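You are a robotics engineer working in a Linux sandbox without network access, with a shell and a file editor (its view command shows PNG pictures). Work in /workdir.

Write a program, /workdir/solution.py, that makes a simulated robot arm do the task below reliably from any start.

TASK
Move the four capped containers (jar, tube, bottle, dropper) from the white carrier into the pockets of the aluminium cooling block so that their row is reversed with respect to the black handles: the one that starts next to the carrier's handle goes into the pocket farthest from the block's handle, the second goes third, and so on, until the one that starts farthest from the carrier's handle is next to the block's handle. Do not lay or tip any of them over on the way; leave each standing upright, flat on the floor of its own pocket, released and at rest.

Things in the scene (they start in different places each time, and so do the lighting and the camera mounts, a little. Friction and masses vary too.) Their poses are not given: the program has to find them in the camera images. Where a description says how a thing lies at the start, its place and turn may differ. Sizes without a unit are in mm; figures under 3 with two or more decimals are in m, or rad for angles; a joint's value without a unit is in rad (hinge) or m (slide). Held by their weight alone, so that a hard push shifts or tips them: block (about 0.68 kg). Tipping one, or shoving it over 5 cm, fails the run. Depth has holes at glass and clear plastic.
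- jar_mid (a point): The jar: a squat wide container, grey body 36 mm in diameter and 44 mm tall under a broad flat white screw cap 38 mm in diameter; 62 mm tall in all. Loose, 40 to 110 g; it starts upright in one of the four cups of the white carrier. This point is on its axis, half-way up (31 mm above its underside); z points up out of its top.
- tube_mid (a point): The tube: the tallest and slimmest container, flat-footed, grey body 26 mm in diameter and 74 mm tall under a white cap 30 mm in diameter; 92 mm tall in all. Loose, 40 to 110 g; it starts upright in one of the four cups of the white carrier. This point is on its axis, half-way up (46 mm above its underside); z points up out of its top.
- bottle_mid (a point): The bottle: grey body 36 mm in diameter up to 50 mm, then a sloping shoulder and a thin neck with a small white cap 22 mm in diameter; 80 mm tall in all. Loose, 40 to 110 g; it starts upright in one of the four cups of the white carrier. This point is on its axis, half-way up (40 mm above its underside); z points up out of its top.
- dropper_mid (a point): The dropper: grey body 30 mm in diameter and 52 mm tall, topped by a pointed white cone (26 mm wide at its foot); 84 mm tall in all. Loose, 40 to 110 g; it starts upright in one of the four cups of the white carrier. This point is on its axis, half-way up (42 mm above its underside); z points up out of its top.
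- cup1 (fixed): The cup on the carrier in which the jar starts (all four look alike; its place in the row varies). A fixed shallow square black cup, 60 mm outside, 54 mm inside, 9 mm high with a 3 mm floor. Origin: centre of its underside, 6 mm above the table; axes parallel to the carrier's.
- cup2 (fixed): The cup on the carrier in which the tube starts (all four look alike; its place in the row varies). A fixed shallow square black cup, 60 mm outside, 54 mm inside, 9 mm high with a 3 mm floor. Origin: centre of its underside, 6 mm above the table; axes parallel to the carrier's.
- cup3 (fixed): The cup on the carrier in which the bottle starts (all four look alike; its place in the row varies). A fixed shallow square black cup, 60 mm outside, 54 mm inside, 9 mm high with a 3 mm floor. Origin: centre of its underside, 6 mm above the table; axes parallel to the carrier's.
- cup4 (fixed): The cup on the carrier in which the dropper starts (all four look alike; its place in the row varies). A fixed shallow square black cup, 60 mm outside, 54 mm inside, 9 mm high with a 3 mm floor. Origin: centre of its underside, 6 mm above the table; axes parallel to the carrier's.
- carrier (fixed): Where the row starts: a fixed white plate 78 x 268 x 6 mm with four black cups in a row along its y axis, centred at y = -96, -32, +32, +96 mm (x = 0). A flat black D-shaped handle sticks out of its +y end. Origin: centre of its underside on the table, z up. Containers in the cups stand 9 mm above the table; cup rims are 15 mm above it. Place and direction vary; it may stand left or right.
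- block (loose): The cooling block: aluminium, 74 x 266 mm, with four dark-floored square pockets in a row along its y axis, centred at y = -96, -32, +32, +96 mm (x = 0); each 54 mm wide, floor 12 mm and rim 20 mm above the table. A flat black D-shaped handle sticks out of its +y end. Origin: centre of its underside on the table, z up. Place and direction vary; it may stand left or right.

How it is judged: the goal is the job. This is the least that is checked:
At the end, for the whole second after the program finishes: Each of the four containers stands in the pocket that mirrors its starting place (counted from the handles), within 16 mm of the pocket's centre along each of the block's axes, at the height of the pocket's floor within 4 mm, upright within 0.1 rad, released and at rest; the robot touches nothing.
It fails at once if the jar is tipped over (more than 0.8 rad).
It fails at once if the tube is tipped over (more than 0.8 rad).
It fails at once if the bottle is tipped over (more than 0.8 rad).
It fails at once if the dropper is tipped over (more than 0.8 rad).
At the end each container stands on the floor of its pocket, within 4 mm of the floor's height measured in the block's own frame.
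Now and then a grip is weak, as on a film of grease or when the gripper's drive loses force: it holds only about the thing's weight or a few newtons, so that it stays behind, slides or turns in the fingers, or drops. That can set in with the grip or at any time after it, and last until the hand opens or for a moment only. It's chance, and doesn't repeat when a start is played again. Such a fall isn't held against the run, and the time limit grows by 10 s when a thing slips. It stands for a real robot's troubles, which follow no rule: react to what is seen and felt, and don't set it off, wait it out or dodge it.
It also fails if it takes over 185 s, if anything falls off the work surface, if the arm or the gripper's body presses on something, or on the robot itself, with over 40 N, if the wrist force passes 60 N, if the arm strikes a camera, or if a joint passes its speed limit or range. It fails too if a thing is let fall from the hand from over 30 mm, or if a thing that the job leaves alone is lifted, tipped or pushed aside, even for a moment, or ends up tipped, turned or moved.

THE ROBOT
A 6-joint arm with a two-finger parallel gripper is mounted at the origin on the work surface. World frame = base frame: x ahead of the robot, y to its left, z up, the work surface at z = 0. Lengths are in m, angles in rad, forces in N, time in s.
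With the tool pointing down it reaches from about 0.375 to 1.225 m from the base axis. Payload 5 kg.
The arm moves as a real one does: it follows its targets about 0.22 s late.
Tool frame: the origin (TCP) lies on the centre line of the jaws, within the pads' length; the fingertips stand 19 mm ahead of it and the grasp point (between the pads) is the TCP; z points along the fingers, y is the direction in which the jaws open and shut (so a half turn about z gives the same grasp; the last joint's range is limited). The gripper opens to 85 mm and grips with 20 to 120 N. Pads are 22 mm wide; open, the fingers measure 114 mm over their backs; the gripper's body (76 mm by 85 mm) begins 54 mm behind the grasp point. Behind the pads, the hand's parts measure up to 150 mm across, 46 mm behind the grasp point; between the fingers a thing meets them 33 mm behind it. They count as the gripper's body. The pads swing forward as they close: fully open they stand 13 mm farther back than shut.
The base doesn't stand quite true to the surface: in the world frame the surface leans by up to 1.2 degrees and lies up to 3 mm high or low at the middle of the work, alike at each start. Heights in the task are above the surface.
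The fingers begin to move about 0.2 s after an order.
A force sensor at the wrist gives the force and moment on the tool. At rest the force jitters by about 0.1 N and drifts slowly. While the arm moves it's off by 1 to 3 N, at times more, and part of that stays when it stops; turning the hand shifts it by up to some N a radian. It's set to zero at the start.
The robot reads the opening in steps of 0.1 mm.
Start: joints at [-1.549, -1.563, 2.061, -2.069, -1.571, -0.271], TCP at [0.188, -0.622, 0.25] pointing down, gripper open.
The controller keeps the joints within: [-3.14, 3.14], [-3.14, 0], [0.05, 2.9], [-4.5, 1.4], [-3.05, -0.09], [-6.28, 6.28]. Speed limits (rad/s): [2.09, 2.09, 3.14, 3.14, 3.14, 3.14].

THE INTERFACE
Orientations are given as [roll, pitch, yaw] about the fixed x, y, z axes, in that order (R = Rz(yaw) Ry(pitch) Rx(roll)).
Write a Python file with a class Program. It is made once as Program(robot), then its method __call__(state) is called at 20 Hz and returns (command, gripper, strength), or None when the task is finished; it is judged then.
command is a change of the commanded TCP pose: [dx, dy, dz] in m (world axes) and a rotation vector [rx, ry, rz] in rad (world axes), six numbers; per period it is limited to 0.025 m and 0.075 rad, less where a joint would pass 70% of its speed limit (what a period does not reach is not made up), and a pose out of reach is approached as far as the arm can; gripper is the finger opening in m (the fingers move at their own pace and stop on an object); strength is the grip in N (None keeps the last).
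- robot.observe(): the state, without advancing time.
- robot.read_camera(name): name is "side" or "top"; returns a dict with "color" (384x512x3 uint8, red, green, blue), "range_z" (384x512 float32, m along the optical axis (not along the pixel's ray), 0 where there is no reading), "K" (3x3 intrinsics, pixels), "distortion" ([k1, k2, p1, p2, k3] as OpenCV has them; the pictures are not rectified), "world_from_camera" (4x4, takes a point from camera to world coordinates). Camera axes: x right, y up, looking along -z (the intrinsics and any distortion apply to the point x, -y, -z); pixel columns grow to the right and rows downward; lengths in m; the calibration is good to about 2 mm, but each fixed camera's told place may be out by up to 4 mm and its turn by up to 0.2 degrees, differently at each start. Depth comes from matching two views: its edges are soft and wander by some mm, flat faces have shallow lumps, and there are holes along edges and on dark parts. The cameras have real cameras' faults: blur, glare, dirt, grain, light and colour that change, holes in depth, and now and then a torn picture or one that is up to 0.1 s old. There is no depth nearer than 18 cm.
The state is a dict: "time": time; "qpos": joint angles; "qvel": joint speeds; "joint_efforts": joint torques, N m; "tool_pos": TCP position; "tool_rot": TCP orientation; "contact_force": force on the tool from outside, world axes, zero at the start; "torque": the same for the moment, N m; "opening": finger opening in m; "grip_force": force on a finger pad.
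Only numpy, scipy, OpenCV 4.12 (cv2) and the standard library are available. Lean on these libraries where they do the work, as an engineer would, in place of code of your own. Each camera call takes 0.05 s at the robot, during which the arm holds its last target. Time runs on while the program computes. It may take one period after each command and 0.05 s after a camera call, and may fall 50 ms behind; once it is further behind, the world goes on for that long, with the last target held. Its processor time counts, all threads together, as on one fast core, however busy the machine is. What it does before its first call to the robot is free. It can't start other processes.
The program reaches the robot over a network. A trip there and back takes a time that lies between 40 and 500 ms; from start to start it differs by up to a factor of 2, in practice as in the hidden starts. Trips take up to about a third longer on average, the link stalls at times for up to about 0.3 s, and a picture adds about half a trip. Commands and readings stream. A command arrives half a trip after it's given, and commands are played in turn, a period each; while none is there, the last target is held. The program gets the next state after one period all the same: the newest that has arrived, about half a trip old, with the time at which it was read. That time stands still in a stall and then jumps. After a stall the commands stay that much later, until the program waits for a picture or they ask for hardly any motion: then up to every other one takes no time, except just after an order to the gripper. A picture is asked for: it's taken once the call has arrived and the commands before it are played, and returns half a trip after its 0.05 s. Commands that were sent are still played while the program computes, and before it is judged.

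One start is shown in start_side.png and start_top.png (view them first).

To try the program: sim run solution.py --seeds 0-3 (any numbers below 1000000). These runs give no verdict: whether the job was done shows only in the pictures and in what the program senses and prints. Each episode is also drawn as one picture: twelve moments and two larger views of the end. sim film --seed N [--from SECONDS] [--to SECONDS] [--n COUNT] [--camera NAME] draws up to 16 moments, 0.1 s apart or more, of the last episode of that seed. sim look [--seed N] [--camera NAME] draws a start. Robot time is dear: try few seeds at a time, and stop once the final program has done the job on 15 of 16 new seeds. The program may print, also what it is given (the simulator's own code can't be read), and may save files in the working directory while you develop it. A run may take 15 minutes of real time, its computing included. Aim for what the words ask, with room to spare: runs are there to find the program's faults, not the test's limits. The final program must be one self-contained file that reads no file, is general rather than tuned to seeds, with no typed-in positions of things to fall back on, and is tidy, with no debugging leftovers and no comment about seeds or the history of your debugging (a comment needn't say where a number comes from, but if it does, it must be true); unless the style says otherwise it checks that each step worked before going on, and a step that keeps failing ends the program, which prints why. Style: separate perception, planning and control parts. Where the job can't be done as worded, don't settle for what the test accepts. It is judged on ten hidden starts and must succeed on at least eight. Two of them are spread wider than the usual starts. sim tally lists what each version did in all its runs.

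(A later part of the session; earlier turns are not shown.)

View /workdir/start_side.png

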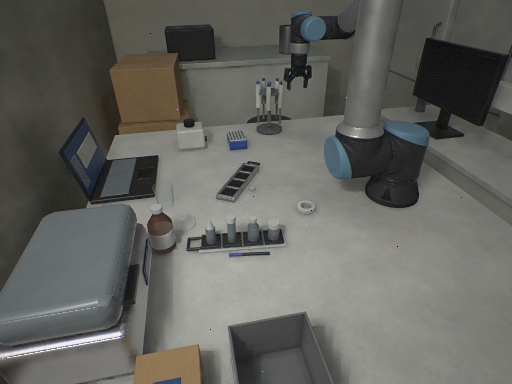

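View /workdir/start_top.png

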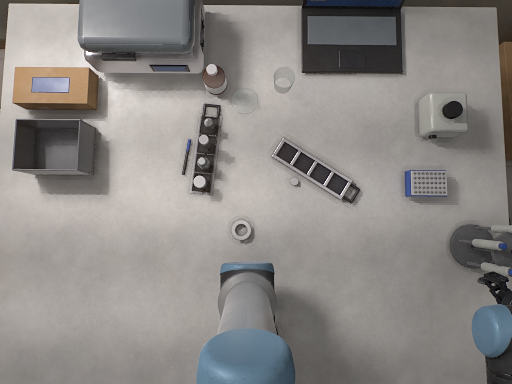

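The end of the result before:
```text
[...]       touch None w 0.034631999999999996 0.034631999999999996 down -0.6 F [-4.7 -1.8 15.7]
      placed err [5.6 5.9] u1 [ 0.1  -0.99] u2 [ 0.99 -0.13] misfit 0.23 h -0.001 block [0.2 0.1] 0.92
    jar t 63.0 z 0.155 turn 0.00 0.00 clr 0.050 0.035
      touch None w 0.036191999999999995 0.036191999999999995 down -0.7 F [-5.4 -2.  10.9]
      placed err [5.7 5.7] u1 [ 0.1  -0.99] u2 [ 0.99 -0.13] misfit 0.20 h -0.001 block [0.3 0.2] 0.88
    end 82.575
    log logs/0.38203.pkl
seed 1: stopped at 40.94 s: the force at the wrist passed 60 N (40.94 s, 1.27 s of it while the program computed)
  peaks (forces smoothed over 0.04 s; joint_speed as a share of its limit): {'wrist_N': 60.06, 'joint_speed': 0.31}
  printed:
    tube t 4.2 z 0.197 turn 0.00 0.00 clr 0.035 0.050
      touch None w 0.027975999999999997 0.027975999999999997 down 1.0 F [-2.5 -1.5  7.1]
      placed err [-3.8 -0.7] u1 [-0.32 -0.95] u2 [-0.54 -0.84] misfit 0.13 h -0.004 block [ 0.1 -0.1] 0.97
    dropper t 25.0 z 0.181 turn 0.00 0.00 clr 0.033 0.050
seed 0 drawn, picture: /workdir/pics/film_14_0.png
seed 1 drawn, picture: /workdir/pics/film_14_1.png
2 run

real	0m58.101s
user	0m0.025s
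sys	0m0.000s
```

```bash
cd /workdir; cat > lg.py <<'E'
import pickle,sys,numpy as np
np.set_printoptions(precision=1,suppress=True,linewidth=200)
L,F=pickle.load(open(sys.argv[1],'rb')); a,b=float(sys.argv[2]),float(sys.argv[3]); k=int(sys.argv[4]) if len(sys.argv)>4 else 1
p=L[0][0]['tool_pos'].copy()
for i,(s,o) in enumerate(L):
    if o is not None: p=p+o[0][:3]
    if a<=s['time']<=b and i%k==0: print('%.2f'%s['time'],s['tool_pos']*1e3,'cmdz %.1f'%(p[2]*1e3),'F',s['contact_force'],'M',s['torque']*100,'w %.1f g %.1f'%(s['opening']*1e3,s['grip_force']),o and o[1])
E
python3 lg.py logs/0.38203.pkl 7.5 19.5 2; ls logs
```

View /workdir/pics/film_14_0.png

View /workdir/pics/film_14_1.png

```text
7.58 [ 475.2 -151.2  129.6] cmdz 126.7 F [ 1.6 -0.2  0. ] M [-3.  -3.9  0.7] w 66.0 g 0.0 0.066
7.68 [ 475.2 -151.1  129.3] cmdz 121.7 F [ 1.1 -0.3  0.2] M [-2.2 -5.  -1.2] w 66.0 g 0.0 0.066
7.78 [ 475.2 -151.1  129.1] cmdz 116.7 F [ 1.5 -0.   0.1] M [-1.9 -4.6  0.6] w 66.0 g 0.0 0.066
7.88 [ 475.3 -151.2  127.5] cmdz 111.7 F [ 1.4 -0.1  1.1] M [-3.  -5.   0.3] w 66.0 g 0.0 0.066
7.98 [ 475.3 -151.1  124. ] cmdz 106.7 F [ 0.5 -0.6  0.2] M [-3.9 -3.8 -0.4] w 66.0 g 0.0 0.066
8.08 [ 475.3 -151.   119.5] cmdz 101.7 F [1.4 0.2 0.4] M [-4.5 -3.4  0.8] w 66.0 g 0.0 0.066
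8.18 [ 475.3 -150.9  114.8] cmdz 96.7 F [1.  0.2 0.3] M [-3.9 -3.3 -0.4] w 66.0 g 0.0 0.066
8.28 [ 475.3 -150.8  109.8] cmdz 91.7 F [ 1.6 -0.2 -0.1] M [-4.2 -4.  -0.5] w 66.0 g 0.0 0.066
8.38 [ 475.3 -150.7  104.9] cmdz 86.7 F [ 0.8 -0.6  0.7] M [-4.6 -4.6 -0.4] w 66.0 g 0.0 0.066
8.48 [ 475.3 -150.7   99.9] cmdz 81.7 F [ 0.9 -0.5  0.8] M [-5.7 -3.7  1.2] w 66.0 g 0.0 0.066
8.58 [ 475.4 -150.6   94.9] cmdz 76.7 F [ 1.2 -0.  -0.4] M [-5.  -3.8 -0. ] w 66.0 g 0.0 0.066
8.68 [ 475.4 -150.5   89.9] cmdz 75.2 F [ 1.2 -0.8 -0.4] M [-4.9 -3.5 -0.2] w 66.0 g 0.0 0.066
8.78 [ 475.4 -150.4   84.9] cmdz 75.2 F [ 2.4 -0.1  0. ] M [-2.8 -5.3 -1.1] w 66.0 g 0.0 0.066
8.88 [ 475.4 -150.3   80.2] cmdz 75.2 F [ 1.  -0.3 -0.5] M [-2.9 -4.1 -0. ] w 66.0 g 0.0 0.066
8.98 [ 475.3 -150.2   77.2] cmdz 75.2 F [ 0.9 -0.6  0.4] M [-2.9 -3.8 -1.4] w 66.0 g 0.0 0.066
9.08 [ 475.3 -150.2   75.9] cmdz 75.2 F [ 0.7 -0.6  0.3] M [-4.9 -3.2 -1.4] w 66.0 g 0.0 0.066
9.18 [ 475.4 -150.2   75.5] cmdz 75.2 F [ 1.  -0.4  0.2] M [-4.  -3.3  0.8] w 66.0 g 0.0 0.066
9.28 [ 475.3 -150.2   75.3] cmdz 75.2 F [ 1.2 -0.3  0.2] M [-4.7 -4.  -0.8] w 66.0 g 0.0 0.066
9.38 [ 475.4 -150.2   75.2] cmdz 75.2 F [ 1.3 -0.2  0.1] M [-4.4 -4.8  0.1] w 66.0 g 0.0 0
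9.48 [ 475.4 -150.2   75.2] cmdz 75.2 F [ 1.3 -0.4  0.2] M [-3.8 -3.1 -0.2] w 66.0 g 0.0 0
9.58 [ 475.4 -150.2   75.2] cmdz 75.2 F [ 1.1 -0.4  0.2] M [-4.  -4.4  1.6] w 66.0 g 0.0 0
9.68 [ 475.4 -150.2   75.2] cmdz 75.2 F [ 1.3 -0.4  0. ] M [-6.8 -4.1 -0.2] w 60.2 g 0.0 0
9.78 [ 475.4 -150.2   75.2] cmdz 75.2 F [ 1.1 -0.4  0.1] M [-6.2 -5.1  0.2] w 45.4 g 0.0 0
9.88 [ 475.4 -150.2   75.2] cmdz 75.2 F [ 1.1 -0.5 -0.1] M [-4.3 -3.3  0.5] w 30.3 g 0.0 0
9.98 [ 475.4 -150.3   75.2] cmdz 75.2 F [ 0.9 -0.3  1.6] M [-4.   3.3 -0.7] w 28.0 g 29.4 0
10.08 [ 475.4 -150.3   75.2] cmdz 75.2 F [ 1.  -0.2  1.6] M [-3.9  4.5 -0.7] w 28.0 g 29.4 0
10.18 [ 475.4 -150.3   75.3] cmdz 78.6 F [ 0.9 -0.4  1.5] M [-3.1  3.   0.2] w 28.0 g 29.4 0
10.28 [ 475.4 -150.3   75.2] cmdz 88.4 F [ 1.1 -0.2  1.7] M [-4.2  3.5  0.1] w 28.0 g 29.4 0
10.38 [ 475.3 -150.2   75.4] cmdz 103.4 F [ 1.  -0.3 -0.7] M [-2.  -3.  -0.2] w 28.0 g 29.5 0
10.48 [ 475.2 -150.2   77.8] cmdz 121.8 F [ 1.8 -0.4 -0.9] M [-3.4 -3.5 -1.4] w 28.0 g 29.5 0
10.58 [ 475.2 -150.3   84.5] cmdz 141.4 F [ 1.1 -0.6 -0.6] M [-3.  -4.8  0.6] w 28.0 g 29.5 0
10.68 [ 475.3 -150.6   96.1] cmdz 159.9 F [ 2.  -0.6  0.7] M [-2.6 -4.8 -0.2] w 28.0 g 29.5 0
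10.78 [ 475.4 -151.   111.6] cmdz 174.9 F [-0.5 -1.7 -0.7] M [-4.3 -3.6 -0.2] w 28.0 g 29.5 0
10.88 [ 475.6 -151.4  129.5] cmdz 184.7 F [ 1.2 -0.9  0.1] M [-3.  -3.8 -0.1] w 28.0 g 29.5 0
10.98 [ 475.7 -151.8  147.6] cmdz 188.1 F [ 1.6 -0.8 -0.1] M [-4.3 -3.   0.3] w 28.0 g 29.5 0
11.08 [ 475.6 -152.1  163.7] cmdz 188.1 F [ 1.3 -1.1 -0.9] M [-3.4 -3.1 -1. ] w 28.0 g 29.5 0
11.18 [ 475.5 -152.3  176. ] cmdz 188.3 F [ 0.4  0.3 -0.5] M [-4.6 -1.8  1.6] w 28.0 g 29.5 0
11.28 [ 475.5 -152.   183.1] cmdz 188.5 F [ 0.5 -0.7  0.3] M [-8.7 -0.7 -0. ] w 28.0 g 29.5 0
11.38 [ 476.3 -150.1  186.2] cmdz 188.8 F [ 0.6 -1.4 -0.3] M [-11.8   0.3   0.7] w 28.0 g 29.5 0
11.48 [ 478.9 -144.7  187.6] cmdz 189.2 F [ 0.7 -0.8 -1.6] M [-14.3   1.7   0.8] w 28.0 g 29.5 0
11.58 [ 483.4 -134.8  188.2] cmdz 189.7 F [-0.2 -0.6 -0.8] M [-13.9   2.8  -0.4] w 28.0 g 29.5 0
11.68 [ 489.7 -120.2  188.6] cmdz 190.2 F [ 0.1 -2.8  1.5] M [-15.3  -0.5  -0.4] w 28.0 g 29.5 0
11.78 [ 497.2 -101.   189. ] cmdz 190.8 F [ 0.3 -2.6  0.3] M [-12.4   0.6   0.4] w 28.0 g 29.5 0
11.88 [505.2 -77.2 189.4] cmdz 191.4 F [-1.6 -2.4 -2. ] M [-10.7   0.8   1. ] w 28.0 g 29.5 0
11.98 [513.  -49.5 189.9] cmdz 192.0 F [ 0.1 -0.9  0. ] M [-9.6  1.5  1.2] w 28.0 g 29.5 0
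12.08 [519.7 -18.4 190.5] cmdz 192.6 F [-0.2 -0.  -1.5] M [-8.2  3.5  0.2] w 28.0 g 29.5 0
12.18 [524.8  15.2 191.1] cmdz 193.2 F [-1.1 -0.5  0.8] M [-7.1  6.1  1.3] w 28.0 g 29.5 0
12.28 [527.7  50.3 191.7] cmdz 193.7 F [-2.8  0.9 -1.3] M [-5.5  5.5  0.2] w 28.0 g 29.5 0
12.38 [528.2  85.7 192.3] cmdz 194.2 F [-4.4  1.1 -1.5] M [-4.1  9.3  2.7] w 28.0 g 29.5 0
12.48 [526.5 120.3 192.9] cmdz 194.5 F [-6.1  1.7  0.3] M [-1.9 10.6  3.1] w 28.0 g 29.5 0
12.58 [522.8 152.8 193.5] cmdz 194.8 F [-5.2  0.4 -0.8] M [ 0.6 14.9  2.9] w 28.0 g 29.5 0
12.68 [517.6 182.3 193.9] cmdz 195.0 F [-6.4 -2.1 -0.8] M [-0.2 18.9  2.6] w 28.0 g 29.5 0
12.78 [511.8 207.8 194.3] cmdz 195.1 F [-8.  -0.8  0.1] M [ 2.  20.9  4. ] w 28.0 g 29.5 0
12.88 [506.2 228.5 194.6] cmdz 193.8 F [-7.6 -0.9 -0.1] M [ 1.6 23.9  5.7] w 28.0 g 29.5 0
12.98 [501.4 243.9 194.8] cmdz 183.9 F [-6.7 -2.7  0.3] M [ 1.6 26.8  5.9] w 28.0 g 29.5 0
13.08 [498.1 253.6 195. ] cmdz 167.3 F [-5.6 -1.7  0.1] M [-1.  25.8  5.8] w 28.0 g 29.5 0
13.18 [496.6 258.4 193.6] cmdz 149.2 F [-6.9 -1.9  0.7] M [-4.8 26.5  5.9] w 28.0 g 29.5 0
13.28 [496.1 260.5 187.2] cmdz 135.3 F [-7.1 -2.5 -0.2] M [-11.   23.6   4. ] w 28.0 g 29.5 0
13.38 [496.  261.4 175. ] cmdz 130.2 F [-6.3 -2.7 -0.3] M [-12.4  23.7   6.5] w 28.0 g 29.5 0
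13.48 [495.9 262.  159.6] cmdz 130.2 F [-8.  -1.7 -0.4] M [-11.6  24.9   5.4] w 28.0 g 29.5 0
13.58 [495.7 262.2 145.4] cmdz 130.2 F [-6.8 -2.6 -1.3] M [-12.1  22.8   4.4] w 28.0 g 29.5 0
13.68 [495.5 262.4 136.5] cmdz 130.2 F [-6.1 -2.4 -1. ] M [-11.7  23.2   5.6] w 28.0 g 29.5 0
13.78 [495.5 262.5 132.6] cmdz 130.2 F [-6.8 -2.7 -0.2] M [-11.4  23.8   4.7] w 28.0 g 29.5 0
13.88 [495.5 262.5 131. ] cmdz 130.2 F [-6.9 -2.9 -0.6] M [-11.   23.4   4.9] w 28.0 g 29.5 0
13.98 [495.5 262.5 130.5] cmdz 128.2 F [-6.9 -2.6  0.1] M [-11.3  24.5   5.6] w 28.0 g 29.5 0
14.08 [495.5 262.5 130.3] cmdz 126.2 F [-6.9 -2.5 -0. ] M [-12.1  21.9   3.9] w 28.0 g 29.5 0
14.18 [495.6 262.6 130. ] cmdz 124.2 F [-6.8 -2.4  0.1] M [-11.2  25.8   5.3] w 28.0 g 29.5 0
14.28 [495.6 262.6 128.9] cmdz 122.2 F [-6.8 -2.6 -0.2] M [-11.3  23.4   6.7] w 28.0 g 29.5 0
14.38 [495.6 262.6 127.2] cmdz 120.2 F [-6.7 -3.1 -0.3] M [-12.8  24.1   6.1] w 28.0 g 29.5 0
14.48 [495.6 262.6 125.4] cmdz 118.2 F [-6.9 -2.5 -0.1] M [-11.8  23.1   4.7] w 28.0 g 29.5 0
14.58 [495.6 262.7 123.4] cmdz 116.2 F [-6.5 -2.5 -0.8] M [-12.3  23.8   5.3] w 28.0 g 29.5 0
14.68 [495.6 262.7 121.4] cmdz 114.2 F [-6.8 -2.5 -0.2] M [-10.9  24.6   5.9] w 28.0 g 29.5 0
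14.78 [495.6 262.7 119.4] cmdz 112.2 F [-6.8 -2.6  0.2] M [-12.4  23.9   5. ] w 28.0 g 29.5 0
14.88 [495.6 262.8 117.4] cmdz 110.2 F [-7.1 -3.2 -0.7] M [-11.7  22.1   6.2] w 28.0 g 29.5 0
14.98 [495.6 262.8 115.4] cmdz 108.2 F [-7.1 -2.5 -0.6] M [-13.1  23.9   5.7] w 28.0 g 29.5 0
15.08 [495.6 262.8 113.5] cmdz 106.2 F [-7.2 -2.1 -0.2] M [-11.8  21.4   5.3] w 28.0 g 29.5 0
15.18 [495.6 262.9 111.4] cmdz 104.2 F [-6.9 -2.2 -0.3] M [-11.7  23.4   4.7] w 28.0 g 29.5 0
15.28 [495.6 262.9 109.5] cmdz 102.2 F [-6.6 -2.4 -0.3] M [-11.5  23.8   5.3] w 28.0 g 29.5 0
15.38 [495.6 262.9 107.5] cmdz 100.2 F [-6.7 -3.1 -0.3] M [-13.4  24.5   5.3] w 28.0 g 29.5 0
15.48 [495.6 263.  105.5] cmdz 98.2 F [-7.1 -2.6  0. ] M [-11.9  23.7   5.3] w 28.0 g 29.5 0
15.58 [495.6 263.  103.4] cmdz 96.2 F [-6.7 -3.3 -0.3] M [-11.7  23.4   5.4] w 28.0 g 29.5 0
15.68 [495.6 263.  101.5] cmdz 94.2 F [-6.  -2.7 -0.6] M [-12.2  23.3   4.7] w 28.0 g 29.5 0
15.78 [495.6 263.1  99.5] cmdz 92.2 F [-6.2 -2.3 -0.3] M [-12.9  22.7   4.9] w 28.0 g 29.5 0
15.88 [495.6 263.1  97.5] cmdz 90.2 F [-6.3 -2.6 -0.5] M [-12.3  24.6   4.4] w 28.0 g 29.5 0
15.98 [495.6 263.2  95.5] cmdz 88.2 F [-6.5 -2.5 -0.3] M [-11.   22.9   4.3] w 28.0 g 29.5 0
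16.08 [495.6 263.2  93.5] cmdz 86.2 F [-6.2 -3.  -0.4] M [-10.3  22.6   5.4] w 28.0 g 29.5 0
16.18 [495.6 263.2  91.5] cmdz 84.2 F [-6.9 -2.9 -0.1] M [-11.   22.9   5.9] w 28.0 g 29.5 0
16.28 [495.7 263.2  89.5] cmdz 82.2 F [-6.8 -2.9 -0.5] M [-11.   25.1   6.4] w 28.0 g 29.5 0
16.38 [495.6 263.3  87.5] cmdz 81.2 F [-7.2 -3.  -0.2] M [-13.2  22.6   5.5] w 28.0 g 29.5 0
16.48 [495.7 263.3  85.5] cmdz 81.2 F [-6.4 -2.8 -0.6] M [-12.4  22.9   3.3] w 28.0 g 29.5 0
16.58 [496.7 263.4  84.4] cmdz 84.5 F [-9.3 -6.2 28.6] M [-107.    79.3    4.9] w 28.0 g 30.5 0
16.68 [497.9 263.6  84.2] cmdz 84.5 F [-11.1  -7.4  41.7] M [-148.8  116.1    4.8] w 28.0 g 31.0 0
16.78 [497.9 263.6  84.4] cmdz 84.5 F [-9.9 -6.5 28.5] M [-119.6   98.7    5. ] w 28.0 g 30.5 0
16.88 [496.9 263.4  84.7] cmdz 84.5 F [-7.9 -5.1 13.8] M [-76.6  65.9   4.8] w 28.0 g 30.0 0.066
16.98 [496.3 263.4  84.8] cmdz 84.5 F [-7.3 -4.1  8.1] M [-50.   47.4   5.6] w 28.0 g 29.8 0.066
17.08 [496.1 263.3  84.8] cmdz 84.5 F [-7.1 -3.8  6.3] M [-39.9  37.8   4.9] w 28.0 g 29.7 0.066
17.18 [496.  263.3  84.8] cmdz 84.5 F [-7.2 -3.7  5.3] M [-36.4  36.7   4.8] w 28.0 g 29.7 0.066
17.28 [495.7 263.3  84.6] cmdz 84.5 F [-6.7 -2.5  0.2] M [-13.4  24.9   6.1] w 41.2 g 0.0 0.066
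17.38 [495.7 263.3  84.6] cmdz 84.5 F [-6.5 -2.8  0.2] M [-12.8  22.6   5.4] w 56.1 g 0.0 0.066
17.48 [495.7 263.3  84.6] cmdz 84.5 F [-6.7 -2.7 -0.1] M [-13.8  22.7   4.8] w 65.9 g 0.0 0.066
17.58 [495.7 263.3  84.6] cmdz 84.5 F [-6.8 -2.7  0.2] M [-13.   21.3   5.9] w 66.0 g 0.0 0.066
17.68 [495.7 263.3  84.5] cmdz 86.0 F [-6.9 -2.6  0.1] M [-12.5  21.7   5.4] w 66.0 g 0.0 0.066
17.78 [495.7 263.3  84.6] cmdz 97.3 F [-6.6 -2.8  0.1] M [-12.   23.6   6.2] w 66.0 g 0.0 0.066
17.88 [495.7 263.3  84.6] cmdz 118.4 F [-6.7 -2.7 -0.2] M [-11.6  23.6   4.5] w 66.0 g 0.0 0.066
17.98 [495.6 263.2  86.2] cmdz 146.5 F [-7.6 -2.1 -0.9] M [-13.1  22.5   5.7] w 66.0 g 0.0 0.066
18.08 [495.4 263.1  93.6] cmdz 177.7 F [-6.5 -2.  -1.6] M [-12.5  24.    5.2] w 66.0 g 0.0 0.066
18.18 [495.6 262.9 109. ] cmdz 207.9 F [-7.8 -4.3 -2.3] M [-12.1  23.2   5.4] w 66.0 g 0.0 0.066
18.28 [496.  262.6 131.7] cmdz 232.9 F [-5.9 -3.  -0.7] M [-12.5  23.6   5.4] w 66.0 g 0.0 0.066
18.38 [496.5 262.2 159.3] cmdz 249.4 F [-5.1 -2.4  1.8] M [-13.8  22.4   3.7] w 66.0 g 0.0 0.066
18.48 [496.7 261.8 188.2] cmdz 255.2 F [-7.  -3.9 -1.2] M [-10.7  21.8   5.8] w 66.0 g 0.0 0.066
18.58 [496.6 261.4 214.6] cmdz 255.2 F [-7.7 -1.7  1.5] M [-11.8  23.3   6.2] w 66.0 g 0.0 0.066
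18.68 [496.4 261.  235. ] cmdz 255.4 F [-7.2 -2.3  0.9] M [-12.1  23.2   6.1] w 66.0 g 0.0 0.066
18.78 [496.  260.6 246.9] cmdz 255.6 F [-6.8 -2.3  1.9] M [-11.   23.5   5. ] w 66.0 g 0.0 0.066
18.88 [496.1 259.6 252.1] cmdz 255.9 F [-6.5 -1.9  0.6] M [-8.6 25.3  5.7] w 66.0 g 0.0 0.066
18.98 [497.2 257.  254.2] cmdz 256.3 F [-6.7 -2.6 -0.3] M [-6.8 24.3  6.9] w 66.0 g 0.0 0.066
19.08 [499.4 252.5 255.1] cmdz 256.9 F [-7.6 -2.3 -0.9] M [-6.9 24.9  4.4] w 66.0 g 0.0 0.066
19.18 [502.6 245.7 255.6] cmdz 257.4 F [-7.9 -2.3  1. ] M [-6.4 25.6  5.9] w 66.0 g 0.0 0.066
19.28 [506.9 236.6 256.1] cmdz 258.1 F [-7.9 -1.9 -0.5] M [-5.7 26.   4.5] w 66.0 g 0.0 0.066
19.38 [512.  225.1 256.6] cmdz 258.9 F [-6.9 -2.4 -0.8] M [-5.6 24.5  3.1] w 66.0 g 0.0 0.066
19.48 [517.8 211.3 257.1] cmdz 259.7 F [-7.4 -2.2 -0.4] M [-5.  25.2  2.8] w 66.0 g 0.0 0.066
0.38203.pkl
```

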